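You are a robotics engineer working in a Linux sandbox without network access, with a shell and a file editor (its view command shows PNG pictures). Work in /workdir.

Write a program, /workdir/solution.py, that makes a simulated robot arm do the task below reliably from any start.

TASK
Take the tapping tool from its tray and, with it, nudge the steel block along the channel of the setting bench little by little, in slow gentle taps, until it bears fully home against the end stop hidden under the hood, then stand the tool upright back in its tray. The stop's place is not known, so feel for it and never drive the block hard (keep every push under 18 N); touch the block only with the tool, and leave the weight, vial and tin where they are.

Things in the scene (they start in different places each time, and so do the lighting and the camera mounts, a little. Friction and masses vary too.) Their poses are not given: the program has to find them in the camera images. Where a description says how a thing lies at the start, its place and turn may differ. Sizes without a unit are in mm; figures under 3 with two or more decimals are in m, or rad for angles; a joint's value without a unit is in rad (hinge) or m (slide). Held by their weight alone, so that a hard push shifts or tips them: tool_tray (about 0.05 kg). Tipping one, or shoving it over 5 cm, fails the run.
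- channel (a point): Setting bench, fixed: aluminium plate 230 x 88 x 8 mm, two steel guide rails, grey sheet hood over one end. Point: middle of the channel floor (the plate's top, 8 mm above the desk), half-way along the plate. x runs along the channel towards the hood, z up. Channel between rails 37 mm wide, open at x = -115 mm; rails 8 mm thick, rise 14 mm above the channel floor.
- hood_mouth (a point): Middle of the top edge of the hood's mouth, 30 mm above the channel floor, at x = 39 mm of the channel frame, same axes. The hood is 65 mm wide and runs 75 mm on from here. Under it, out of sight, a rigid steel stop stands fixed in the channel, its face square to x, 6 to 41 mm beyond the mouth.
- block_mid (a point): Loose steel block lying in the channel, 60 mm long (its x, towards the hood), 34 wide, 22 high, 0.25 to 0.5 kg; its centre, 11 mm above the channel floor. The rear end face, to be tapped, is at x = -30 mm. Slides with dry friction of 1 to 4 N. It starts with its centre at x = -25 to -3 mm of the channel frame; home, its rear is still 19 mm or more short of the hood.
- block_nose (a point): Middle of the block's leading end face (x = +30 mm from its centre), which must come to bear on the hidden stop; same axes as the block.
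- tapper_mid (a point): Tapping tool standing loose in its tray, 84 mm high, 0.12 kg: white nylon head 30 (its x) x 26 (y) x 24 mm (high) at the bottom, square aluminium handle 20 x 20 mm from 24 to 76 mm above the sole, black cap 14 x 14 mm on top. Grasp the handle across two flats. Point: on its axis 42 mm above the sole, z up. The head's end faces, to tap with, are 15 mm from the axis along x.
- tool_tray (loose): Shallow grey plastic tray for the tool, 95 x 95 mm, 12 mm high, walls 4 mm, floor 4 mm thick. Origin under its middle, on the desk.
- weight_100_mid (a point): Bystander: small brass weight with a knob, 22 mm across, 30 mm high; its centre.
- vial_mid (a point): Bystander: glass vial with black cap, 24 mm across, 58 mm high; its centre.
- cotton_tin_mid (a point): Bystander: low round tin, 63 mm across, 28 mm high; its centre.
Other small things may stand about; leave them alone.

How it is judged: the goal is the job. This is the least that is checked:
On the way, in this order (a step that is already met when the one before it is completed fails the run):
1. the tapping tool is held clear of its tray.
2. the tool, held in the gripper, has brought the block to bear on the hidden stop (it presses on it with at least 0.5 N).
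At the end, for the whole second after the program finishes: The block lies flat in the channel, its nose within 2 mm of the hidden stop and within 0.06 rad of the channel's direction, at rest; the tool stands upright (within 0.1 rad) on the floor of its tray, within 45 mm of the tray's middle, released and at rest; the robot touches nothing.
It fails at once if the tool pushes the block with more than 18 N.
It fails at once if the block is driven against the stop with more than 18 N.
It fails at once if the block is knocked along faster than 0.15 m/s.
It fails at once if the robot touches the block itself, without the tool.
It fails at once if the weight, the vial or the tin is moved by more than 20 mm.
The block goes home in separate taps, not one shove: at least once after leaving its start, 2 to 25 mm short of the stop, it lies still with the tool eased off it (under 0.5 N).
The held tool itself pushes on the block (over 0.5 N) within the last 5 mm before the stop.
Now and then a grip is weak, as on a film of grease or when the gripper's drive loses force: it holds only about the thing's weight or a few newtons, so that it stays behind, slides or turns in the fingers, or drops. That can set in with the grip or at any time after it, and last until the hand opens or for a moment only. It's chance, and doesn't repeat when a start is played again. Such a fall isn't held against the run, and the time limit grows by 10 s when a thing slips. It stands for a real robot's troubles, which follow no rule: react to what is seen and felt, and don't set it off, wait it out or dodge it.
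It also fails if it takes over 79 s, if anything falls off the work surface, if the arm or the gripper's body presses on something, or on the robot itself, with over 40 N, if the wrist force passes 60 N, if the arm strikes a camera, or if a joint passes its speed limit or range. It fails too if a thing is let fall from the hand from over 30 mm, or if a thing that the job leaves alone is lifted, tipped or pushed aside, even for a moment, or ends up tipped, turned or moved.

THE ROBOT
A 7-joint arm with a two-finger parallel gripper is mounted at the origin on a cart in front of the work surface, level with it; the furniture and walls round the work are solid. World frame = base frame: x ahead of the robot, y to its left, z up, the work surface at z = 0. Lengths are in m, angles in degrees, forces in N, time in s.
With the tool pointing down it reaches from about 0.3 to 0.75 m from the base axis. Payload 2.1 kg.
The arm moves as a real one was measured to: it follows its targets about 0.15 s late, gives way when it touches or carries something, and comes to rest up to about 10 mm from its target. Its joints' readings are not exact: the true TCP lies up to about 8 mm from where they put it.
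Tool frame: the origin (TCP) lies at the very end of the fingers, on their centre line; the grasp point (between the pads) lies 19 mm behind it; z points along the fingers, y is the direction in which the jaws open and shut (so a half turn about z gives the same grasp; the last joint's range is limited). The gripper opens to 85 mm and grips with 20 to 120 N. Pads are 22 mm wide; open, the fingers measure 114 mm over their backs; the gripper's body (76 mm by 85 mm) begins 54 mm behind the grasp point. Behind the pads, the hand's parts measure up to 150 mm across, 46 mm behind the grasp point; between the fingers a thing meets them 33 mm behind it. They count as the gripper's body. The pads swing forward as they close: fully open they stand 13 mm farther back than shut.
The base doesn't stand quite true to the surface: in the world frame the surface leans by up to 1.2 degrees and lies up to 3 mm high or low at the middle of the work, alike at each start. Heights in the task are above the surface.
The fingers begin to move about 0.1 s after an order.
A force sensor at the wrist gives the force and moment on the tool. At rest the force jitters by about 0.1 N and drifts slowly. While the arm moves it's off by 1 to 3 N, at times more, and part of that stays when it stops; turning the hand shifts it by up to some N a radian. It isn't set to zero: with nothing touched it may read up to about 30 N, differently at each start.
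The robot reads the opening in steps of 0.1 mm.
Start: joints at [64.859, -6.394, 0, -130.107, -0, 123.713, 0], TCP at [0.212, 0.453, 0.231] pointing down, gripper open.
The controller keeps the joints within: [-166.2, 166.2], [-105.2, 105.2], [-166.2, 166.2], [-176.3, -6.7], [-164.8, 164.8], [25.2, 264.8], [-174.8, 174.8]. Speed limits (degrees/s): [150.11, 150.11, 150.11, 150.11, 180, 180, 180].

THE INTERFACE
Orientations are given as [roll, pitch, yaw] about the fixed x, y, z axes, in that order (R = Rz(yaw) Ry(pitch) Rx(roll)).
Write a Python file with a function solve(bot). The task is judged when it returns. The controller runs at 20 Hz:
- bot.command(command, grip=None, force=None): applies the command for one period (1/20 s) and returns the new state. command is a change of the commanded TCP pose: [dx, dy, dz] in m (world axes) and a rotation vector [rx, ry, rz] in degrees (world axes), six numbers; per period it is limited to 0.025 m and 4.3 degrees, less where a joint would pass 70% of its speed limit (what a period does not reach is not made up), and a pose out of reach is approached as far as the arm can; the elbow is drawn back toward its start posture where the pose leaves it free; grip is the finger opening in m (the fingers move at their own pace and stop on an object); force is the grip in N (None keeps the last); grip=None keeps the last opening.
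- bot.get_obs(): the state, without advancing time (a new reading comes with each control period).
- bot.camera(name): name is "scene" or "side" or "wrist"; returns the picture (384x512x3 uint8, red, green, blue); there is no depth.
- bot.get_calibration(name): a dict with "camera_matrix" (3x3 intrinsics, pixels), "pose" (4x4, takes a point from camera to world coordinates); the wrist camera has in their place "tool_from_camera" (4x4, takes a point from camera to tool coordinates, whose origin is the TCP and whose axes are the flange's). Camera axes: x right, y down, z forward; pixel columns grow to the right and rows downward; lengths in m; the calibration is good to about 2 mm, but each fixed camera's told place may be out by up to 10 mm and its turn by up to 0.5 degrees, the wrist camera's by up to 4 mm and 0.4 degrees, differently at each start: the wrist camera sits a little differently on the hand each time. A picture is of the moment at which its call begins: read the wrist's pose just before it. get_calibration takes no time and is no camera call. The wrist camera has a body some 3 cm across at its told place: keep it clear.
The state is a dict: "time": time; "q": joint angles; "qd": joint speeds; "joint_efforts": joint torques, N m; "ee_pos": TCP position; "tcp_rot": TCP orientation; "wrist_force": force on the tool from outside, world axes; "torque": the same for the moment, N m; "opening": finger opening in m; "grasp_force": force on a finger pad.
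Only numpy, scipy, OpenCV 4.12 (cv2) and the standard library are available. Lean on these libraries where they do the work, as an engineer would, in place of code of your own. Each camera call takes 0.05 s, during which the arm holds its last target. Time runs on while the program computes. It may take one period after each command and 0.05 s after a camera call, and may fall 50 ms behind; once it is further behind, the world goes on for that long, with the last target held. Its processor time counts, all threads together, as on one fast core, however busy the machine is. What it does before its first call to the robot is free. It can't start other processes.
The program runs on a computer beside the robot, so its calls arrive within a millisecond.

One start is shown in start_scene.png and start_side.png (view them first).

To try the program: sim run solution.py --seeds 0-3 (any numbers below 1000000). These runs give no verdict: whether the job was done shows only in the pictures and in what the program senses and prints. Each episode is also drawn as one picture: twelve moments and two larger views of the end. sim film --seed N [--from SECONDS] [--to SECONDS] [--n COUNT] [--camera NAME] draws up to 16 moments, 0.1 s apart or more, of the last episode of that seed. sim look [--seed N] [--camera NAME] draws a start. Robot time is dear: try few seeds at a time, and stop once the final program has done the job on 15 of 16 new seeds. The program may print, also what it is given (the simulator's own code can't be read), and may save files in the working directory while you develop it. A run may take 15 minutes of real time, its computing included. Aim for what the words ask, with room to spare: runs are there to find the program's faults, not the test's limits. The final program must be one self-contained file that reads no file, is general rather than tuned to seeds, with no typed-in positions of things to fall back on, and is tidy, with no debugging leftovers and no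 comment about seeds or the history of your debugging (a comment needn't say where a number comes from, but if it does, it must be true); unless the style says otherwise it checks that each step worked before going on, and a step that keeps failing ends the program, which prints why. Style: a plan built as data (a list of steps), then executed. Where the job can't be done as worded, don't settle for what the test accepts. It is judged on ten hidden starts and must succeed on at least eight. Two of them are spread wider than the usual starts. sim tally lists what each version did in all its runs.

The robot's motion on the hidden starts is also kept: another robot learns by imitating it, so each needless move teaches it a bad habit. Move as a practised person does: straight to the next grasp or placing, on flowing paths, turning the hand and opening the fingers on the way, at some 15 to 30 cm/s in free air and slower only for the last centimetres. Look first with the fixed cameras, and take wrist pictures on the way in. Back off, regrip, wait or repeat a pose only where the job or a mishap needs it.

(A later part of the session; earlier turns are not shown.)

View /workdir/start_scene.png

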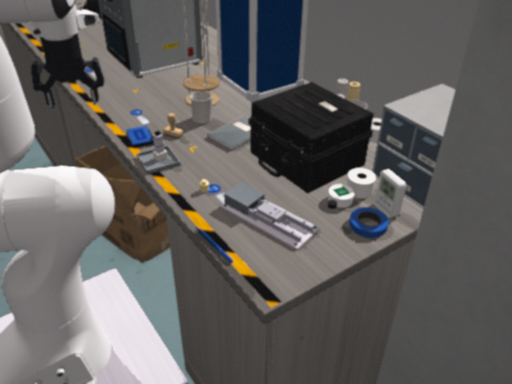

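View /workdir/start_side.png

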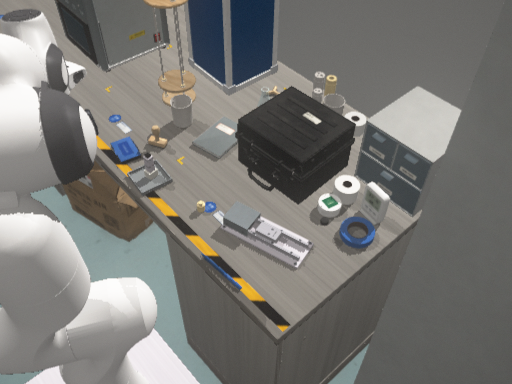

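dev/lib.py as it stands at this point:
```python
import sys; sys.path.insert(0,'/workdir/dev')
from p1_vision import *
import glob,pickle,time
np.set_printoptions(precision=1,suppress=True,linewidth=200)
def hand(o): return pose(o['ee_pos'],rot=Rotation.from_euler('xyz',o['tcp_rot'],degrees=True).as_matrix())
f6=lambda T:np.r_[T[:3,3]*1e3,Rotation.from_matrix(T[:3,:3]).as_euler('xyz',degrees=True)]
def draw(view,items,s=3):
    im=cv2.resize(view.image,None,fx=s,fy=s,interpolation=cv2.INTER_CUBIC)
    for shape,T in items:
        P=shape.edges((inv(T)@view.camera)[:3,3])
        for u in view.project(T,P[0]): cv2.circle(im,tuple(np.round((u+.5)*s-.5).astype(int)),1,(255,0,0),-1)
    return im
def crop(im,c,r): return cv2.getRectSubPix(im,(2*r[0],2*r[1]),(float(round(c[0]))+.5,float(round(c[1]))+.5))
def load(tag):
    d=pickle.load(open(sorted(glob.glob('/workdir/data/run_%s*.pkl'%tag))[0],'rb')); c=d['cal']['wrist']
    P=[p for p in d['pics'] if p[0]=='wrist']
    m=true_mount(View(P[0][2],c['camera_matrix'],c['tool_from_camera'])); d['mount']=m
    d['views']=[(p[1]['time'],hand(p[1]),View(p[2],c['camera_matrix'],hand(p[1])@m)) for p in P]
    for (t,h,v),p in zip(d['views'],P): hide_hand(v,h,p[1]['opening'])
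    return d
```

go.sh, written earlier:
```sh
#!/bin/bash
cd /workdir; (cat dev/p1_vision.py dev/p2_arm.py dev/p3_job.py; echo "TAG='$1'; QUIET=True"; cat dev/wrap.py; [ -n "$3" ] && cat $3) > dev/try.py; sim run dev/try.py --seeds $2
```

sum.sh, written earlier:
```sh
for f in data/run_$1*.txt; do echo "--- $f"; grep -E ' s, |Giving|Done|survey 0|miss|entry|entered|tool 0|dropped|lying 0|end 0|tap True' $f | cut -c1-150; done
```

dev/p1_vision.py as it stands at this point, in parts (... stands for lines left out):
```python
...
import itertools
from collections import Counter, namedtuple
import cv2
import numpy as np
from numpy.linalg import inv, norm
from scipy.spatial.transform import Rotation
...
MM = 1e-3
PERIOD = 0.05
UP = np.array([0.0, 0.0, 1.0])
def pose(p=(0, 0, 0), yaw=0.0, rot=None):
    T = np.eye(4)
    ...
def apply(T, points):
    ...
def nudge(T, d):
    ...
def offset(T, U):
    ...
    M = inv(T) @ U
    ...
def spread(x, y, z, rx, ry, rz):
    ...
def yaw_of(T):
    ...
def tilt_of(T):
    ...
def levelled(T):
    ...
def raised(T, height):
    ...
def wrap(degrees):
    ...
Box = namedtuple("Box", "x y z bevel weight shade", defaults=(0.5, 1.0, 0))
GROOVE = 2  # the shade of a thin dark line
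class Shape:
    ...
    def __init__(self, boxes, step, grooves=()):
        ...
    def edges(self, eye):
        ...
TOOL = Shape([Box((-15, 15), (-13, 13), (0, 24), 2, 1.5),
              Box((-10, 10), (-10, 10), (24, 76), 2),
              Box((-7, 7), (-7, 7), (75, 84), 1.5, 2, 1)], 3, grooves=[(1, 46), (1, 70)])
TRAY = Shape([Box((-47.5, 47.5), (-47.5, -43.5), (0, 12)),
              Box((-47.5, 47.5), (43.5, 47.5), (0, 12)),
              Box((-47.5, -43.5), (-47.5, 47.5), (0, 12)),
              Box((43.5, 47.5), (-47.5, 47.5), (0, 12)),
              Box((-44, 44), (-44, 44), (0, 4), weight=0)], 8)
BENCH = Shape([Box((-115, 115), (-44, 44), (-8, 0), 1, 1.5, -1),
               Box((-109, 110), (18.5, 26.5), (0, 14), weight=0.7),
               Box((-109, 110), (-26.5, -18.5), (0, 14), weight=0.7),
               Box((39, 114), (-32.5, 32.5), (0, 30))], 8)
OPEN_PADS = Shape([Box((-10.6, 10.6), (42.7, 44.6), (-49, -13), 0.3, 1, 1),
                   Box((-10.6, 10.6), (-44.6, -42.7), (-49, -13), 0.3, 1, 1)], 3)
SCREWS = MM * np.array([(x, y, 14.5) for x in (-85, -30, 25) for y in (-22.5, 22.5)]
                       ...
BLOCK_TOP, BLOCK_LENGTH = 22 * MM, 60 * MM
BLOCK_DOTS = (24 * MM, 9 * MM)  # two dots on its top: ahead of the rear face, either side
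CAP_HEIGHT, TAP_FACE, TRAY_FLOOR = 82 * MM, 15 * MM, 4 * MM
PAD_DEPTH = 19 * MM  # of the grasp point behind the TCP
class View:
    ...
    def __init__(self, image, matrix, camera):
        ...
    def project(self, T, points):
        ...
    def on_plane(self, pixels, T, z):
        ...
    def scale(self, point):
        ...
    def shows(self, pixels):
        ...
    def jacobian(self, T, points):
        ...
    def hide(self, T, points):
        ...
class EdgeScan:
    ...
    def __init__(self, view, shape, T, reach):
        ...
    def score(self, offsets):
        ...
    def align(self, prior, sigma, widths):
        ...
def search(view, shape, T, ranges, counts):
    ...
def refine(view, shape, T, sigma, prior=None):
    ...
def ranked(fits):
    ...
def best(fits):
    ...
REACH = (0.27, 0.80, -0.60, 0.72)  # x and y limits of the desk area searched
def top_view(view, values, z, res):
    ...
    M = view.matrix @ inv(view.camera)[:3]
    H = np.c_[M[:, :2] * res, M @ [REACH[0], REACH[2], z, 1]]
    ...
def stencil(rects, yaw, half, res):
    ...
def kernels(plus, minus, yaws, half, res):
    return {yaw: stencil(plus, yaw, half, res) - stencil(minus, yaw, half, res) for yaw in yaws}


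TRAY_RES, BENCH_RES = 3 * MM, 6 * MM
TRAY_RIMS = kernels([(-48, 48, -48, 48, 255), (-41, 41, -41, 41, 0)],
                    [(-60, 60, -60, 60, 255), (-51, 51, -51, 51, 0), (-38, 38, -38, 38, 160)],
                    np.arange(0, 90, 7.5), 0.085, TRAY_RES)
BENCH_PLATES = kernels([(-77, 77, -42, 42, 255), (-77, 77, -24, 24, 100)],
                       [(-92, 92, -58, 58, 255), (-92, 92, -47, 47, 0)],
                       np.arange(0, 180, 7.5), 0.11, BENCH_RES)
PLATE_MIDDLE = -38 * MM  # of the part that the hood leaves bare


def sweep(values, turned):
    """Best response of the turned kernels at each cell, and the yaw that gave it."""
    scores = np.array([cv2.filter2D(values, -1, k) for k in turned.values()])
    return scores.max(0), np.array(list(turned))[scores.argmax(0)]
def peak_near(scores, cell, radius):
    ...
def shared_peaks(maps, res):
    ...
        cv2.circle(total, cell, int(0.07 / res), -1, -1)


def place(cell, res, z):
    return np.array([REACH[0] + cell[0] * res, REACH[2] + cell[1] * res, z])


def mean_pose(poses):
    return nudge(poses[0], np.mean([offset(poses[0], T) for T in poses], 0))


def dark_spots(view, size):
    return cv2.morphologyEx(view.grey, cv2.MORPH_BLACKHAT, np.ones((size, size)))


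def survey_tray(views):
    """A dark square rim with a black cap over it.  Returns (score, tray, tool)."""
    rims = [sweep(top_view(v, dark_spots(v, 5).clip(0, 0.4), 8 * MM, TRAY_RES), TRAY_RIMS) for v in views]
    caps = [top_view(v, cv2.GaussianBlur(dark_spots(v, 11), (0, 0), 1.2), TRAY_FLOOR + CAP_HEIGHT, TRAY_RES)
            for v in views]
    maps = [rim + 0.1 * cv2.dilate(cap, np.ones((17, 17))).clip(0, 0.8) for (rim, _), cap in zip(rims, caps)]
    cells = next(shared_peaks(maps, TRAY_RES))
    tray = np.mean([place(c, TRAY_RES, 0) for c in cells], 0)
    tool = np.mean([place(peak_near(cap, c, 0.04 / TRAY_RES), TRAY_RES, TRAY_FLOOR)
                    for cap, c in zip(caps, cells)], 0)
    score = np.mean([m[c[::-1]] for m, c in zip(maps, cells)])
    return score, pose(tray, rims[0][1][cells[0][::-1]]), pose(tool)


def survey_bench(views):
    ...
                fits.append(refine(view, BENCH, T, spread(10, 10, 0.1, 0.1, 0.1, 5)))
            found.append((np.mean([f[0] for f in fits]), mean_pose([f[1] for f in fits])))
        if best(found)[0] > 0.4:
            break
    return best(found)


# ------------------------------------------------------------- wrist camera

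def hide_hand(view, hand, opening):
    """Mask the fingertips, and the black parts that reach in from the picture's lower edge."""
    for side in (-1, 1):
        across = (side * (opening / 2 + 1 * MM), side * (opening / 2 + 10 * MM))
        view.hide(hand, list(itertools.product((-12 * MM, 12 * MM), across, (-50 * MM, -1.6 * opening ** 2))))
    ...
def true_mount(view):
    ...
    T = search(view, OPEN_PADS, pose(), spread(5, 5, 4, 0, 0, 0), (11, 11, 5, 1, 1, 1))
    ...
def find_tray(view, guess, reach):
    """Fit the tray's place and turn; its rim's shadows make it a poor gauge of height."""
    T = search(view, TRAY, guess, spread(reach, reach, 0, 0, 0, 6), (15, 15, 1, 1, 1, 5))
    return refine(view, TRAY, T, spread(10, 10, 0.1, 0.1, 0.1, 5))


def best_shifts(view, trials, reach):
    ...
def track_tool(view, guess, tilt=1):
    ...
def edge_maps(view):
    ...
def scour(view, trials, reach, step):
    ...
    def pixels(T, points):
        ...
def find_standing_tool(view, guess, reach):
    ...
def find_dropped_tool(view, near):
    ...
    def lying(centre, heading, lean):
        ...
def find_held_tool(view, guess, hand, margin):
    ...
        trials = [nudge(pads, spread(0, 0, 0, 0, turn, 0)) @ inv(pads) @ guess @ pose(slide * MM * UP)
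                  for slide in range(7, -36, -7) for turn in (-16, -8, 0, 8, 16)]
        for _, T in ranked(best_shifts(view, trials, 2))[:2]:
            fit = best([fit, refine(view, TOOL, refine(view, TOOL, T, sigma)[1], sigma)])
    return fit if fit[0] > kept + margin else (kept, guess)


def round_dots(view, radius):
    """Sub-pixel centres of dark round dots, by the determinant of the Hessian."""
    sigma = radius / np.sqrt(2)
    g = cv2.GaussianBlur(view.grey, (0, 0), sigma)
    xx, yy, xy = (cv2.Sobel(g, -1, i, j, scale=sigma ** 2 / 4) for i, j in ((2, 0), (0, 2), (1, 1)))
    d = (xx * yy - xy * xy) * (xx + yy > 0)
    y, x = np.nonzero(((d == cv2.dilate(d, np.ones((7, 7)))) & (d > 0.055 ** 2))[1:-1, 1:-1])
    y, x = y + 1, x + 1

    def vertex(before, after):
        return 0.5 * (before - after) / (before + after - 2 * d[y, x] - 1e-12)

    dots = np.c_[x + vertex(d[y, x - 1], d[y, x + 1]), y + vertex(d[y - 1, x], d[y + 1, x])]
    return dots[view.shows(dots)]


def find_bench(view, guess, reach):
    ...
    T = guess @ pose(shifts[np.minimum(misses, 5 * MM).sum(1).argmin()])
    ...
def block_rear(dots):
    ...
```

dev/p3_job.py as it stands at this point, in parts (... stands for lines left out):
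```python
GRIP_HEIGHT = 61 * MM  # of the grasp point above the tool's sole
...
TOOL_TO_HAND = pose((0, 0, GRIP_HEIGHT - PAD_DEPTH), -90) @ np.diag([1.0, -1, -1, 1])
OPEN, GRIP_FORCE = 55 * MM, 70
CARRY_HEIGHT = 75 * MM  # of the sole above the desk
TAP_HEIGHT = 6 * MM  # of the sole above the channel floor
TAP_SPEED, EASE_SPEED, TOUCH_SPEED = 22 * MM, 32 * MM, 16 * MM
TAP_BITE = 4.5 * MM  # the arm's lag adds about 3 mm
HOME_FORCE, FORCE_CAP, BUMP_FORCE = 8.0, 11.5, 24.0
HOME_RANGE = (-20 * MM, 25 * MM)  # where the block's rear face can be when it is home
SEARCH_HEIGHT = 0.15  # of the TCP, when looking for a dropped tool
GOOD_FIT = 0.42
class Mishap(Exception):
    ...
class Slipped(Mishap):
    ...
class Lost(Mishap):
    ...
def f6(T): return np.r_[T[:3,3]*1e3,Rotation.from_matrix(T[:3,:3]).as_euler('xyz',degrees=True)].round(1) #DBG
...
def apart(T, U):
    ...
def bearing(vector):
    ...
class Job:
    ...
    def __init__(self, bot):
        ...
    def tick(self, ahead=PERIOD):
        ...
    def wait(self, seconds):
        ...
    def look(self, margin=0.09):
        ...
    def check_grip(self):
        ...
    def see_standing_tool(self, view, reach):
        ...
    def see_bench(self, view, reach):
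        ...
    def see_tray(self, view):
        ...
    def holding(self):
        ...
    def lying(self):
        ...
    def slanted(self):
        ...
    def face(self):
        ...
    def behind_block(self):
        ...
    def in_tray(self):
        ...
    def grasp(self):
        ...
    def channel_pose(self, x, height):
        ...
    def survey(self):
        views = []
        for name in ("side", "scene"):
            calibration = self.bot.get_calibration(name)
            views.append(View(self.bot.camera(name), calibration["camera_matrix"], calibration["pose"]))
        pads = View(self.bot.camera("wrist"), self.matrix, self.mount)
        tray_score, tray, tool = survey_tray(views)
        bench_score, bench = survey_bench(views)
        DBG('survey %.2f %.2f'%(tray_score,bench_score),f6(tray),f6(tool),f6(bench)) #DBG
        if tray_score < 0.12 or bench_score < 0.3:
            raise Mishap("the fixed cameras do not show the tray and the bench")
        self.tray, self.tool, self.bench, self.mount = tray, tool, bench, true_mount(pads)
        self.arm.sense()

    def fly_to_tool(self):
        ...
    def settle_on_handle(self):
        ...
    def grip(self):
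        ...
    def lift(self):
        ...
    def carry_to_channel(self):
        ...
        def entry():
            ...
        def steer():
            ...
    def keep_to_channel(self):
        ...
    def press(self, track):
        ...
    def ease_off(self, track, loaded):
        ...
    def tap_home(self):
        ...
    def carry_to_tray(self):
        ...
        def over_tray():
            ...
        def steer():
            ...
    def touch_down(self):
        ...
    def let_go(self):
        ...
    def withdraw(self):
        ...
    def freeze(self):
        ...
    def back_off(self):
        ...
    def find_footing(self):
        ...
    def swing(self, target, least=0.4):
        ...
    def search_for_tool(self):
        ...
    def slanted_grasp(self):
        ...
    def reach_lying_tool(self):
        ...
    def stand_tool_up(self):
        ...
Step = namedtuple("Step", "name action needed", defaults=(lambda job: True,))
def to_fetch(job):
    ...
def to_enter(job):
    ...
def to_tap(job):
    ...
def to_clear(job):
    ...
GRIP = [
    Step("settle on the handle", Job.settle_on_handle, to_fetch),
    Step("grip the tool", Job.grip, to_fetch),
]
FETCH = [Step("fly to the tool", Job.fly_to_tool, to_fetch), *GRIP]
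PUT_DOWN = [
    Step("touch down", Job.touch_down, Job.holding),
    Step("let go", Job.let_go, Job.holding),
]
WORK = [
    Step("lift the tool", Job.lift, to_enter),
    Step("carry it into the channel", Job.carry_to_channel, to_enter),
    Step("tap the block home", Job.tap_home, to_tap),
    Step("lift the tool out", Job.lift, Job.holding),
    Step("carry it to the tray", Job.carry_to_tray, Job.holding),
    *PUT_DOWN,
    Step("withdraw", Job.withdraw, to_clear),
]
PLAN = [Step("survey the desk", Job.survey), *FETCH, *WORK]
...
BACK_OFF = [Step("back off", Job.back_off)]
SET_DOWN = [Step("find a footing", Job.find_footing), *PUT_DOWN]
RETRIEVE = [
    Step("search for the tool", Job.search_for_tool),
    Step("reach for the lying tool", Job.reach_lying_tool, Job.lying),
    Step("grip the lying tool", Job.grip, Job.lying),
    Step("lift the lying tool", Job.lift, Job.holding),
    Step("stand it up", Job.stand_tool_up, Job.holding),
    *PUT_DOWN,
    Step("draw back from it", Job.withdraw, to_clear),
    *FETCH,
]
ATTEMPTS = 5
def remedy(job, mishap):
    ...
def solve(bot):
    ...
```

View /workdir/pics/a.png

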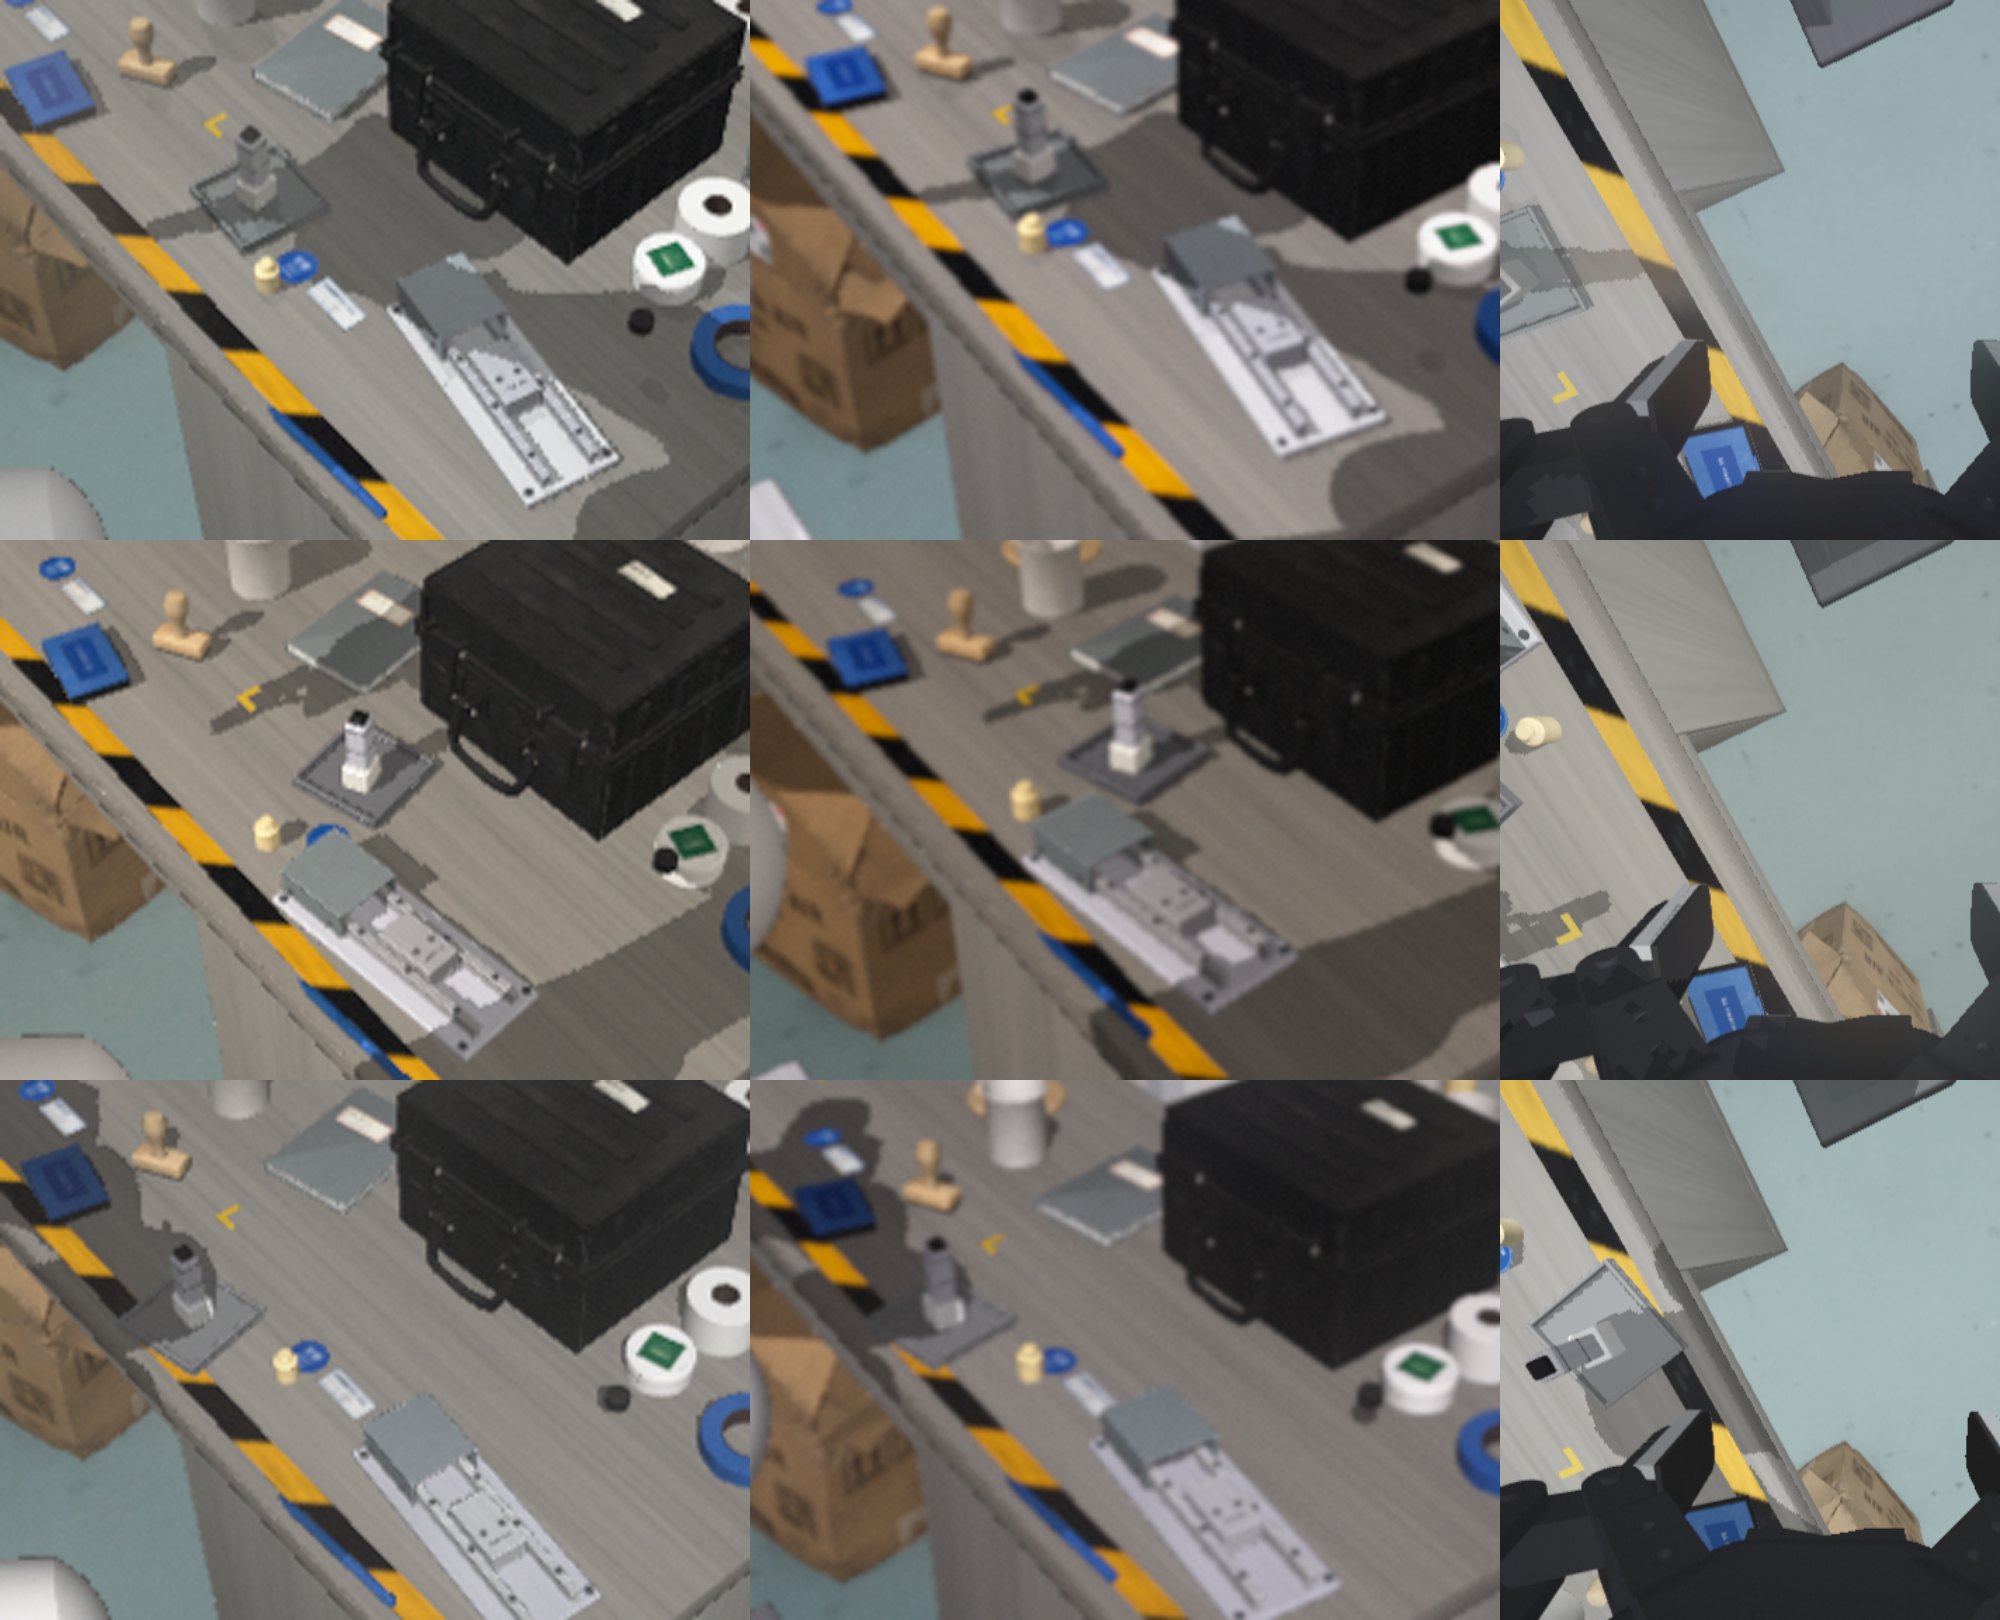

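```bash
cd /workdir; python3 - <<'E'
s=open('dev/p1_vision.py').read()
a=s.index('def survey_tray'); b=s.index('# ------------------------------------------------------------- wrist camera')
s=s[:a]+'''def fit_in_all(views, shape, starts, sigma):
    """Fit each view from its own start, then again from the best view's fit.  Returns the means."""
    fits = [refine(view, shape, T, sigma) for view, T in zip(views, starts)]
    lead = best(fits)[1]
    for i, view in enumerate(views):
        if fits[i][1] is not lead:
            T = search(view, shape, lead, spread(21, 21, 0, 0, 0, 0), (15, 15, 1, 1, 1, 1))
            fits[i] = best([fits[i], refine(view, shape, T, sigma)])
    return np.mean([score for score, _ in fits]), mean_pose([T for _, T in fits])


def survey_tray(views):
    """Black caps at the tool's height, checked for a tool and a tray below.  Returns (score, tray, tool)."""
    caps = [top_view(v, np.sqrt(blobs(v, 3.0).clip(0, 0.04)), TRAY_FLOOR + CAP_HEIGHT, TRAY_RES) for v in views]
    rims = [sweep(top_view(v, dark_spots(v, 5).clip(0, 0.3), 8 * MM, TRAY_RES), TRAY_RIMS) for v in views]
    maps = [cap + cv2.dilate(rim, np.ones((17, 17))) for cap, (rim, _) in zip(caps, rims)]
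    found = []
    for cells in itertools.islice(shared_peaks(maps, TRAY_RES), 10):
        tools = [pose(place(peak_near(cap, cell, 5), TRAY_RES, TRAY_FLOOR)) for cap, cell in zip(caps, cells)]
        tool_fits = [best(best_shifts(view, [T @ pose(yaw=yaw) for yaw in (0, 30, 60)], 5))
                     for view, T in zip(views, tools)]
        trays = [best(refine(view, TRAY, search(view, TRAY, raised(T, -TRAY_FLOOR) @ pose(yaw=yaw),
                                                spread(24, 24, 0, 0, 0, 10), (13, 13, 1, 1, 1, 5)), ON_DESK)
                      for yaw in (0, 22.5, 45, 67.5))[1] for view, T in zip(views, tools)]
        score, tray = fit_in_all(views, TRAY, trays, ON_DESK)
        tool = pose(np.mean([T[:3, 3] for _, T in tool_fits], 0))
        found.append(((score + np.mean([s for s, _ in tool_fits])) / 2, tray, tool))
        print('     %.2f %.2f'%(score,np.mean([s for s, _ in tool_fits])),(tool[:2,3]*1e3).round(),((tool-tray)[:2,3]*1e3).round()) #TMP
        if len(found)>3: break #TMP
    return best(found)


def survey_bench(views):
    """Bright plates, checked against the whole bench both ways round.  Returns (score, bench)."""
    plates = []
    for view in views:
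        top = top_view(view, view.log.min(2), 10 * MM, BENCH_RES)
        plates.append(sweep(np.clip((top - np.percentile(top, 75) - 0.05) / 0.25, 0, 1), BENCH_PLATES))
    found = []
    for cells in itertools.islice(shared_peaks([p[0] for p in plates], BENCH_RES), 6):
        for turn in (0, 180):
            starts, yaw = [], plates[0][1][cells[0][::-1]] + turn
            for view, cell in zip(views, cells):
                T = pose(place(cell, BENCH_RES, 8 * MM), yaw) @ pose((-PLATE_MIDDLE, 0, 0))
                starts.append(search(view, BENCH, T, spread(36, 15, 0, 0, 0, 9), (19, 9, 1, 1, 1, 7)))
            found.append(fit_in_all(views, BENCH, starts, ON_DESK))
            print('   B %.2f'%found[-1][0],(found[-1][1][:2,3]*1e3).round()) #TMP
        if best(found)[0] > 0.42:
            break
    return best(found)


'''+s[b:]
s=s.replace('''def mean_pose(poses):
    return nudge(poses[0], np.mean([offset(poses[0], T) for T in poses], 0))
''','''def mean_pose(poses):
    """The mean place of some poses, turned as the first."""
    return pose(np.mean([T[:3, 3] for T in poses], 0), yaw_of(poses[0]))
''')
s=s.replace("PLATE_MIDDLE = -38","ON_DESK = spread(10, 10, 0.1, 0.1, 0.1, 5)  # how free a fit is when height and lean are known\nPLATE_MIDDLE = -38")
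s=s.replace("return refine(view, TRAY, T, spread(10, 10, 0.1, 0.1, 0.1, 5))","return refine(view, TRAY, T, ON_DESK)")
a=s.index('def round_dots'); b=s.index("    y, x = np.nonzero(((d ==")
s=s[:a]+'''def round_dots(view, radius):
    """Sub-pixel centres of dark round dots."""
    d = blobs(view, radius)
'''+s[b:]
s=s.replace('''def fit_in_all''','''def blobs(view, radius):
    """Determinant of the Hessian, which peaks on dark round spots of a radius in pixels."""
    sigma = radius / np.sqrt(2)
    g = cv2.GaussianBlur(view.grey, (0, 0), sigma)
    xx, yy, xy = (cv2.Sobel(g, -1, i, j, scale=sigma ** 2 / 4) for i, j in ((2, 0), (0, 2), (1, 1)))
    return (xx * yy - xy * xy) * (xx + yy > 0)


def fit_in_all''')
open('dev/p1_vision.py','w').write(s)
E
cat > dev/t16.py <<'E'
from lib import *
for i,f in enumerate(sorted(glob.glob('data/cap*'))+sorted(glob.glob('data/old/cap*'))):
    d=pickle.load(open(f,'rb')); vs=[View(d[n],d[n+'_cal']['camera_matrix'],d[n+'_cal']['pose']) for n in('side','scene')]
    t=time.process_time(); print(i,end=' '); a=survey_tray(vs); t1=time.process_time(); b=survey_bench(vs)
    print('%.2f'%a[0],f6(a[1])[[0,1,5]],f6(a[2])[:2],'%.2f'%b[0],f6(b[1])[[0,1,5]],'%.2f %.2f'%(t1-t,time.process_time()-t1)+'@')
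E
OMP_NUM_THREADS=1 python3 dev/t16.py | tr -d '\n' | tr '@' '\n' | tr -s ' '
```

```text
0 0.54 0.45 [493. 305.] [ 7. 16.] 0.31 0.24 [724. 25.] [ 4. -6.] 0.32 0.19 [601. -8.] [ 9. 31.] 0.30 0.19 [379. 457.] [ 4. -53.] B 0.50 [525. 28.] B 0.34 [519. -18.]0.49 [485.9 288.3 16.5] [493.3 304.7] 0.50 [524.9 28. 81.5] 0.54 0.21
1 0.52 0.44 [393. 327.] [ -5. -10.] 0.27 0.26 [329. 591.] [ 20. -52.] 0.30 0.23 [645. 381.] [-15. 9.] 0.30 0.18 [739. 53.] [-26. -23.] B 0.49 [462. 72.] B 0.33 [483. -9.]0.48 [397.8 336.8 76.3] [392.6 326.9] 0.49 [462.5 72. 104.1] 0.57 0.20
2 0.60 0.42 [471. 297.] [ 3. -4.] 0.38 0.15 [590. 60.] [ 15. -33.] 0.43 0.24 [341. 634.] [-39. 22.] 0.29 0.23 [338. 475.] [ 15. -21.] B 0.52 [529. 14.] B 0.34 [519. -17.]0.51 [467.8 300.9 0.9] [470.8 297.4] 0.52 [529.3 13.5 71.5] 0.50 0.24
3 0.56 0.48 [470. 403.] [ 9. -5.] 0.30 0.19 [376. 458.] [ 6. -8.] 0.28 0.22 [346. 164.] [ -5. -23.] 0.30 0.19 [723. 27.] [10. -8.] B 0.47 [451. 122.] B 0.30 [470. 55.]0.52 [461. 407.7 91.9] [469.9 402.6] 0.47 [450.5 122.4 106.1] 0.57 0.21
4 0.49 0.41 [386. 346.] [ 2. -5.] 0.29 0.20 [716. 29.] [ -6. -20.] 0.40 0.27 [330. 348.] [-44. -4.] 0.42 0.23 [333. 629.] [-38. 21.] B 0.52 [467. 66.] B 0.35 [443. -22.]0.45 [383.3 351.3 88.9] [385.5 345.9] 0.52 [467.3 66.1 74.7] 0.51 0.22
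5 0.56 0.39 [447. 289.] [7. 1.] 0.27 0.23 [316. 611.] [-14. -14.] 0.34 0.23 [740. 49.] [-27. -25.] 0.32 0.22 [332. 470.] [ -6. -17.] B 0.43 [487. 65.] B 0.34 [499. -15.]0.48 [440.1 288.9 16.6] [446.8 289.5] 0.43 [486.8 64.9 99.4] 0.51 0.21
6 0.47 0.45 [480. 364.] [-0. 3.] 0.34 0.26 [729. 33.] [-9. 6.] 0.22 0.16 [588. -14.] [-19. -4.] 0.18 0.25 [332. 37.] [5. 6.] B 0.54 [511. 69.] B 0.36 [496. -15.]0.46 [480.3 360.9 -4.8] [480.3 364.3] 0.54 [511.4 68.6 79.7] 0.53 0.20
7 0.60 0.46 [432. 422.] [3. 2.] 0.42 0.23 [361. 465.] [-42. 44.] 0.30 0.25 [375. 168.] [ -1. -11.] 0.27 0.21 [323. 621.] [-9. -9.] B 0.50 [441. 131.] B 0.32 [441. 55.]0.53 [428.8 420.1 0.8] [431.8 422.2] 0.50 [440.7 131.1 89.7] 0.51 0.20
8 0.57 0.39 [514. 291.] [8. 8.] 0.34 0.22 [749. 47.] [ 17. -27.] 0.29 0.20 [624. 2.] [-8. 5.] 0.26 0.27 [337. 504.] [12. -0.] B 0.54 [554. 41.] B 0.38 [548. -13.]0.48 [506.4 283.9 78.4] [514.3 291.5] 0.54 [554. 41.4 83.4] 0.50 0.23
9 0.56 0.37 [437. 403.] [10. -8.] 0.31 0.26 [333. 353.] [ 35. -11.] 0.30 0.24 [340. 487.] [-8. -6.] 0.22 0.15 [584. 275.] [ 8. 13.] B 0.55 [478. 203.] B 0.35 [468. 128.]0.46 [427.5 410.5 8.1] [437.5 402.8] 0.55 [478.2 203.1 82.6] 0.50 0.19
10 0.50 0.43 [426. 414.] [0. 5.] 0.26 0.24 [331. 340.] [33. -4.] 0.27 0.20 [323. 610.] [ -2. -20.] 0.29 0.23 [729. 22.] [ 9. -16.] B 0.56 [466. 130.] B 0.34 [466. 69.]0.46 [425.4 408.6 4.4] [425.5 413.8] 0.56 [466. 129.7 89.9] 0.49 0.22
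11 0.51 0.51 [533. 317.] [-7. -2.] 0.30 0.23 [334. 490.] [-16. -42.] 0.27 0.20 [327. 628.] [-11. 6.] 0.30 0.22 [734. 31.] [12. -8.] B 0.49 [442. 143.] B 0.37 [442. 140.]0.51 [540.2 318.9 14.8] [533.2 317.3] 0.49 [441.9 142.7 96.1] 0.53 0.21
12 0.60 0.41 [470. 454.] [ 8. -3.] 0.28 0.21 [327. 608.] [-16. 12.] 0.23 0.16 [590. 265.] [2. 6.] 0.21 0.18 [622. -15.] [14. 18.] B 0.54 [463. 79.] B 0.35 [428. -20.]0.51 [461.4 457. -0.2] [469.8 454.3] 0.54 [463.4 78.6 70.2] 0.56 0.27
13 0.55 0.43 [453. 457.] [7. 6.] 0.29 0.20 [592. -25.] [-27. -9.] 0.31 0.10 [562. 154.] [21. 21.] 0.35 0.23 [373. 467.] [ 7. -58.] B 0.49 [533. 46.] B 0.37 [537. -7.]0.49 [446.3 451.2 8. ] [452.8 457.2] 0.49 [532.6 46.3 94.6] 0.55 0.22
14 0.59 0.37 [468. 438.] [ 1. -5.] 0.30 0.20 [381. 478.] [ 5. -24.] 0.22 0.14 [584. 286.] [-4. 3.] 0.23 0.20 [574. -6.] [25. 30.] B 0.46 [466. 22.] B 0.29 [476. -51.]0.48 [466.9 443. 16.3] [467.7 438.5] 0.46 [466.3 22.3 97.6] 0.53 0.21
15 0.55 0.43 [436. 329.] [ 3. -4.] 0.37 0.21 [615. -43.] [25. 10.] 0.31 0.18 [731. 22.] [-20. 9.] 0.26 0.22 [343. 628.] [-6. 36.] B 0.48 [550. 7.] B 0.32 [563. -47.]0.49 [433.1 332.4 4.1] [435.8 328.6] 0.48 [550. 7. 102.3] 0.57 0.23
16 0.57 0.38 [445. 472.] [-8. 12.] 0.28 0.14 [580. -67.] [-24. 18.] 0.29 0.21 [727. 29.] [-11. 4.] 0.32 0.14 [565. 147.] [28. 11.] B 0.48 [528. 130.] B 0.33 [550. 60.]0.48 [453. 460.9 82. ] [445. 472.5] 0.48 [528.2 129.9 107.9] 0.51 0.22
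17 0.28 0.21 [720. 25.] [-17. -12.] 0.34 0.48 [410. 382.] [11. 6.] 0.25 0.21 [315. 629.] [ -1. -18.] 0.26 0.17 [642. 5.] [-38. -40.] B 0.45 [450. 42.] B 0.35 [444. -17.]0.41 [398.4 376.3 7.2] [409.5 382.1] 0.45 [450.4 42. 83.5] 0.57 0.23
18 0.55 0.42 [418. 364.] [2. 3.] 0.30 0.23 [319. 607.] [-20. -16.] 0.44 0.26 [353. 407.] [-40. 47.] 0.31 0.16 [740. 43.] [ 8. -26.] B 0.49 [504. 39.] B 0.34 [492. -22.]0.48 [415.9 361.1 4.1] [417.6 363.6] 0.49 [504. 39.4 77.9] 0.57 0.20
19 0.60 0.42 [440. 380.] [ 3. -9.] 0.30 0.23 [322. 635.] [-20. -7.] 0.29 0.19 [745. 50.] [6. 2.] 0.28 0.25 [651. 387.] [-4. 14.] B 0.54 [450. 153.] B 0.34 [452. 75.]0.51 [436.9 388.8 75.8] [439.7 380.2] 0.54 [450.4 153.4 90.7] 0.50 0.21
20 0.54 0.44 [436. 310.] [-9. -2.] 0.24 0.14 [575. 265.] [-4. 11.] 0.30 0.24 [332. 638.] [-16. 12.] 0.28 0.25 [328. 474.] [ 12. -18.] B 0.45 [545. 67.] B 0.36 [552. -14.]0.49 [444.9 312.1 84.9] [436.1 309.9] 0.45 [544.5 67.2 96.1] 0.59 0.20
21 0.56 0.36 [438. 452.] [ 9. -6.] 0.33 0.19 [748. 51.] [ 27. -28.] 0.27 0.22 [338. 639.] [-2. 17.] 0.23 0.14 [569. 24.] [ -3. -54.] B 0.56 [490. 148.] B 0.35 [494. 65.]0.46 [428.4 458.8 2.8] [437.6 452.5] 0.56 [489.7 147.8 92.9] 0.52 0.20
22 0.58 0.41 [431. 354.] [-1. -2.] 0.28 0.22 [337. 338.] [ -3. -10.] 0.21 0.15 [587. 267.] [-2. 12.] 0.25 0.27 [336. 497.] [ 19. -10.] B 0.57 [490. 56.] B 0.38 [473. -21.]0.49 [431.8 355.4 89.5] [430.7 353.6] 0.57 [489.5 56.2 77.8] 0.47 0.19
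23 0.53 0.46 [461. 343.] [-7. -5.] 0.21 0.15 [593. 275.] [ 1. -33.] 0.31 0.23 [733. 27.] [ 8. -12.] 0.28 0.25 [336. 649.] [ 1. 22.] B 0.55 [505. 21.] B 0.34 [516. -18.]0.50 [468. 347.3 -1.9] [460.8 342.8] 0.55 [505.3 20.5 104.2] 0.48 0.23
24 0.54 0.41 [492. 395.] [ 6. -5.] 0.30 0.25 [338. 637.] [-1. 6.] 0.30 0.16 [581. 267.] [23. 47.] 0.28 0.20 [727. 25.] [-22. 9.] B 0.43 [526. 198.] B 0.28 [546. 132.]0.48 [485.9 400.5 87.9] [491.9 395.4] 0.43 [525.9 197.7 107.3] 0.62 0.23
25 0.56 0.40 [485. 401.] [12. 9.] 0.40 0.22 [341. 646.] [-34. 17.] 0.28 0.20 [738. 49.] [ 8. 20.] 0.20 0.18 [580. 19.] [-17. 14.] B 0.57 [516. 31.] B 0.35 [490. -41.]0.48 [473. 391.4 78.2] [484.9 400.5] 0.57 [516.1 31. 70.2] 0.50 0.21
26 0.57 0.45 [494. 445.] [3. 3.] 0.35 0.19 [747. 62.] [ 24. -24.] 0.26 0.23 [327. 635.] [ -7. -11.] 0.30 0.26 [335. 517.] [-16. -26.] B 0.60 [468. 177.] B 0.34 [438. 75.]0.51 [491.4 442.1 4.4] [494.1 445.3] 0.60 [468.1 176.6 73.5] 0.51 0.21
27 0.54 0.50 [452. 394.] [-5. 3.] 0.29 0.20 [580. -25.] [-18. 19.] 0.22 0.09 [590. 64.] [-5. 20.] 0.21 0.15 [583. 267.] [-1. -4.] B 0.44 [512. 14.] B 0.31 [514. -23.]0.52 [457.7 391.2 15.4] [452.4 394.2] 0.44 [512.1 14.1 92.8] 0.54 0.20
28 0.55 0.42 [465. 316.] [15. -0.] 0.29 0.22 [329. 638.] [-27. 12.] 0.22 0.20 [616. 9.] [ 4. -1.] 0.30 0.20 [738. 41.] [-11. -12.] B 0.54 [536. 105.] B 0.34 [528. -3.]0.49 [450. 316.6 9.1] [465.1 316.1] 0.54 [536.5 105.1 84.3] 0.54 0.20
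29 0.57 0.48 [470. 428.] [12. -7.] 0.28 0.24 [470. 514.] [13. -9.] 0.31 0.24 [331. 479.] [-10. -15.] 0.28 0.23 [318. 620.] [ -2. -21.] B 0.54 [466. 185.] B 0.33 [457. 120.]0.53 [458. 434.3 14.5] [470.4 427.7] 0.54 [466.1 185.3 82.4] 0.50 0.20
30 0.55 0.44 [481. 393.] [15. 11.] 0.23 0.20 [628. 29.] [-10. -4.] 0.28 0.20 [721. 31.] [-24. -1.] 0.47 0.24 [332. 641.] [-47. 21.] B 0.55 [481. 144.] B 0.29 [450. 44.]0.49 [466. 381.7 84.9] [480.7 392.5] 0.55 [481.2 143.8 73. ] 0.53 0.22
31 0.53 0.43 [434. 290.] [-3. 12.] 0.29 0.20 [321. 623.] [ -1. -13.] 0.28 0.23 [723. 33.] [-1. -7.] 0.29 0.20 [392. 52.] [11. -2.] B 0.52 [450. 32.] B 0.35 [439. -18.]0.48 [437.1 277.5 1.9] [433.8 289.5] 0.52 [450.2 32.4 78.8] 0.52 0.24
32 0.58 0.44 [483. 401.] [-2. -6.] 0.37 0.17 [575. 4.] [25. 24.] 0.30 0.18 [722. 40.] [ -7. -19.] 0.22 0.09 [580. 78.] [34. 25.] B 0.44 [506. 40.] B 0.32 [527. -27.]0.51 [484.9 406.8 3.5] [482.6 401. ] 0.44 [505.6 40.5 108. ] 0.53 0.20
33 0.50 0.44 [407. 444.] [-7. 6.] 0.28 0.21 [733. 43.] [15. 1.] 0.26 0.20 [329. 636.] [-10. -12.] 0.22 0.18 [586. 8.] [15. -7.] B 0.56 [497. 62.] B 0.39 [479. -6.]0.47 [414. 437.7 15.1] [407.3 444.1] 0.56 [496.9 61.9 75.5] 0.57 0.22
34 0.55 0.45 [459. 425.] [-3. 4.] 0.31 0.22 [732. 21.] [7. 0.] 0.35 0.19 [385. 453.] [ 5. -59.] 0.23 0.15 [588. -45.] [-25. 45.] B 0.50 [484. 170.] B 0.32 [498. 97.]0.50 [462.8 420.8 -2.8] [459.3 425. ] 0.50 [484. 169.5 101.1] 0.53 0.22
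35 0.50 0.42 [472. 457.] [1. 5.] 0.34 0.21 [743. 52.] [ 16. -23.] 0.28 0.21 [319. 622.] [-15. -10.] 0.30 0.23 [687. 13.] [-23. -21.] B 0.50 [497. 171.] B 0.29 [479. 85.]0.46 [471.7 451.6 17.4] [472.3 457.1] 0.50 [497.2 171.2 78.4] 0.51 0.20
```

```bash
cd /workdir; python3 - <<'E'
s=open('dev/p1_vision.py').read()
s=s.replace("        if len(found)>3: break #TMP\n","        if found[-1][0] > 0.39:\n            break\n")
s=''.join(l for l in s.splitlines(True) if '#TMP' not in l)
s=s.replace("found.append(((score + np.mean([s for s, _ in tool_fits])) / 2, tray, tool))","found.append(((score + 2 * np.mean([s for s, _ in tool_fits])) / 3, tray, tool))")
open('dev/p1_vision.py','w').write(s)
s=open('dev/p3_job.py').read()
s=s.replace("tray_score < 0.12 or bench_score < 0.3","min(tray_score, bench_score) < 0.33")
open('dev/p3_job.py','w').write(s)
E
cat > dev/t17.py <<'E'
from lib import *
import subprocess
fs=sorted(glob.glob('data/cap*')); I={i:pickle.load(open(fs[i],'rb'))['scene'][...,::-1].astype(float) for i in (6,11,17,21)}
for s in range(104,124):
    p=subprocess.run(['sim','look','--seed',str(s)],capture_output=True,text=True).stdout.split()[-1]; im=cv2.imread(p)
    for i in I:
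        if abs(im-I[i]).mean()<5: print(i,s)
E
python3 dev/t17.py | tee dev/hard.txt; dev/go.sh i $(awk '{print $2}' dev/hard.txt | paste -sd,) | grep -v drawn; bash dev/sum.sh i; for f in data/run_i*.txt; do grep -E '\] (tool|tray)' $f | cut -c1-22 | paste -sd' '; grep '] bench' $f | awk '{printf "%s:%s ",$3,$NF}'; echo; grep '] held' $f | awk '{printf "%s ",$3}'; echo; done
```

```text
6 106
11 111
17 117
21 121
seed 106: ran (21.57 s, 0.23 s of it while the program computed)
  peaks (forces smoothed over 0.04 s; joint_speed as a share of its limit): {'wrist_N': 8.79, 'joint_speed': 0.36}
  printed:
    /workdir/data/run_i_722 [20.27] Done in 20.3 s: the block is home, its nose 38 mm under the hood, and the tool stands in its tray.
seed 111: ran (22.39 s, 0.24 s of it while the program computed)
  peaks (forces smoothed over 0.04 s; joint_speed as a share of its limit): {'wrist_N': 9.61, 'joint_speed': 0.4}
  printed:
    /workdir/data/run_i_518 [21.09] Done in 21.1 s: the block is home, its nose 33 mm under the hood, and the tool stands in its tray.
seed 117: ran (22.04 s, 0.29 s of it while the program computed)
  peaks (forces smoothed over 0.04 s; joint_speed as a share of its limit): {'wrist_N': 9.19, 'joint_speed': 0.44}
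  printed:
    /workdir/data/run_i_746 [20.69] Done in 20.7 s: the block is home, its nose 24 mm under the hood, and the tool stands in its tray.
seed 121: ran (22.26 s, 0.21 s of it while the program computed)
  peaks (forces smoothed over 0.04 s; joint_speed as a share of its limit): {'wrist_N': 9.04, 'joint_speed': 0.25}
  printed:
    /workdir/data/run_i_173 [20.96] Done in 21.0 s: the block is home, its nose 28 mm under the hood, and the tool stands in its tray.
4 run
--- data/run_i_173.txt
[0.36] survey 0.42 0.56 [428.4 458.8   0.    0.    0.    2.7] [439.1 451.3   4.6   0.    0.    0. ] [489.7 147.8   8.    0.    0.   92.9]
[2.76] miss [-0.6  1.2 -0.9 -0.2 -0.2 -0.3]
[6.36] entry [-58.2   3.   26.8] 0.05
[6.96] entered [-58.5   1.8  10.7]
[16.81] tap True 6.6 6.6 [ 2.8 -0.7  6. ]
[20.96] end 0.71 [437.1 459.7   8.2  -0.5  -0.7  93.3] [435.9 459.3   3.3   0.    0.    2.9]
[20.96] Done in 21.0 s: the block is home, its nose 28 mm under the hood, and the tool stands in its tray.
--- data/run_i_518.txt
[0.39] survey 0.51 0.49 [540.5 319.    0.    0.    0.   15. ] [533.2 317.3   4.8   0.    0.    0. ] [441.9 142.7   8.    0.    0.   96.1]
[3.24] miss [ 0.3  0.5  0.4  0.1  0.2 -1.6]
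[6.74] entry [-55.4   1.6  49.3] -0.3
[7.34] entered [-59.1   1.3  10.4]
[17.64] tap True 12.5 11.8 [ 6.  -1.6  5.6]
[21.09] end 0.73 [540.3 322.2   5.3   0.1   0.4 -83.4] [538.8 321.2   2.2   0.    0.   14.8]
[21.09] Done in 21.1 s: the block is home, its nose 33 mm under the hood, and the tool stands in its tray.
--- data/run_i_722.txt
[0.38] survey 0.45 0.54 [480.4 360.8  -0.    0.    0.   85.2] [480.3 364.3   6.3   0.    0.    0. ] [511.4  68.6   8.    0.    0.   79.7]
[2.88] miss [ 1.1  0.7 -0.1  0.4  0.3 -1.4]
[6.42] entry [-48.3   3.1  43.7] -0.2
[7.03] entered [-46.8   1.6  10.8]
[16.32] tap True 17.5 17.5 [12.8  0.2  4.9]
[20.27] end 0.70 [ 490.   366.1    6.7    0.3    0.5 -100.4] [489.3 365.8   2.6   0.    0.   84.8]
[20.27] Done in 20.3 s: the block is home, its nose 38 mm under the hood, and the tool stands in its tray.
--- data/run_i_746.txt
[0.39] survey 0.43 0.45 [398.6 376.3   0.    0.    0.    7.1] [409.5 382.1   4.    0.    0.    0. ] [450.4  42.    8.    0.    0.   83.5]
[3.24] miss [ 2.   0.5 -1.2 -0.5  0.1  1. ]
[6.89] entry [-59.    2.8  39. ] -0.15
[7.49] entered [-58.8  -0.1  11.3]
[16.14] tap True 3.2 3.3 [-3.2 -0.6  6. ]
[20.69] end 0.65 [413.8 384.2   6.   -0.3  -0.9  82.1] [412.9 385.6   2.1   0.    0.   11.1]
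[20.69] Done in 20.7 s: the block is home, its nose 24 mm under the hood, and the tool stands in its tray.
[1.16] tool 0.57 0.70  [1.31] tool 0.58 0.35  [1.46] tool 0.64 0.48  [1.81] tool 0.57 0.36  [1.96] tool 0.65 0.49  [2.11] tool 0.65 0.45  [2.26] tool 0.70 0.47  [18.66] tray 0.51 [436 [18.86] tray 0.54 [436 [19.06] tray 0.47 [436 [19.26] tray 0.47 [435
3:None 6:-50.4 9:-50.3 7:-50.5 8:None 7:-50.3 7:-50.8 5:-42.1 5:-32.9 5:-24.2 5:-15.8 6:-7.4 7:1.3 6:6.5 6:6.6 
0.78 0.77 0.75 0.69 0.64 0.66 0.69 0.69 0.77 0.74 0.73 0.75 0.72 0.71 0.70 0.69 0.69 0.69 0.69 0.69 0.72 0.73 0.70 0.70 0.72 0.72 0.74 0.75 0.75 0.74 0.74 0.75 0.75 0.74 
[1.39] tool 0.56 0.28  [1.54] tool 0.72 0.50  [1.69] tool 0.72 0.52  [2.29] tool 0.67 0.44  [2.44] tool 0.65 0.47  [2.59] tool 0.63 0.42  [2.74] tool 0.65 0.41  [19.09] tray 0.49 [540 [19.29] tray 0.52 [540 [19.49] tray 0.53 [538
2:None 3:None 3:None 3:None 5:-49.5 5:-49.7 8:-49.5 9:-49.5 8:None 8:-49.7 8:-49.6 8:-49.5 5:-41.5 6:-33.5 7:-25.2 7:-17.3 7:-8.8 6:0.5 6:9.5 6:11.8 
0.75 0.75 0.74 0.72 0.73 0.72 0.73 0.72 0.71 0.72 0.71 0.69 0.66 0.67 0.68 0.69 0.69 0.68 0.70 0.70 0.69 0.70 0.66 0.70 0.66 0.60 0.69 0.76 0.73 0.70 0.70 0.73 
[1.27] tool 0.56 0.39  [1.43] tool 0.56 0.43  [1.57] tool 0.73 0.49  [1.93] tool 0.61 0.43  [2.08] tool 0.64 0.46  [2.23] tool 0.59 0.46  [2.38] tool 0.61 0.41  [17.98] tray 0.50 [490 [18.18] tray 0.51 [490 [18.38] tray 0.50 [489 [18.57] tray 0.47 [489
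1:None 3:-38.1 7:-38.5 7:-38.3 7:None 7:None 8:None 7:-38.1 6:-30.5 5:-22.1 6:-14.0 7:-5.3 6:None 6:10.3 6:None 6:None 
0.75 0.74 0.69 0.66 0.66 0.66 0.73 0.68 0.65 0.68 0.68 0.68 0.67 0.67 0.70 0.68 0.64 0.67 0.67 0.67 0.67 0.66 0.67 0.65 0.68 0.69 0.65 0.61 0.61 0.64 0.67 0.70 0.71 
[1.14] tool 0.62 0.52  [1.29] tool 0.62 0.49  [1.44] tool 0.58 0.51  [2.29] tool 0.60 0.49  [2.44] tool 0.59 0.46  [2.59] tool 0.54 0.39  [2.74] tool 0.64 0.49  [18.19] tray 0.35 [413 [18.39] tray 0.36 [413 [18.59] tray 0.33 [412 [18.79] tray 0.36 [412
3:None 5:-51.2 7:-51.1 5:-51.3 8:None 8:None 7:-51.1 7:-51.0 5:-41.7 4:-32.5 5:-23.5 6:-14.8 6:-6.6 7:2.0 5:3.3 
0.73 0.73 0.73 0.70 0.71 0.71 0.71 0.70 0.72 0.79 0.74 0.67 0.71 0.72 0.72 0.69 0.71 0.72 0.72 0.70 0.72 0.72 0.68 0.72 0.72 0.71 0.72 0.68 0.78 0.68 0.70 0.72 0.72 0.71 0.73
```

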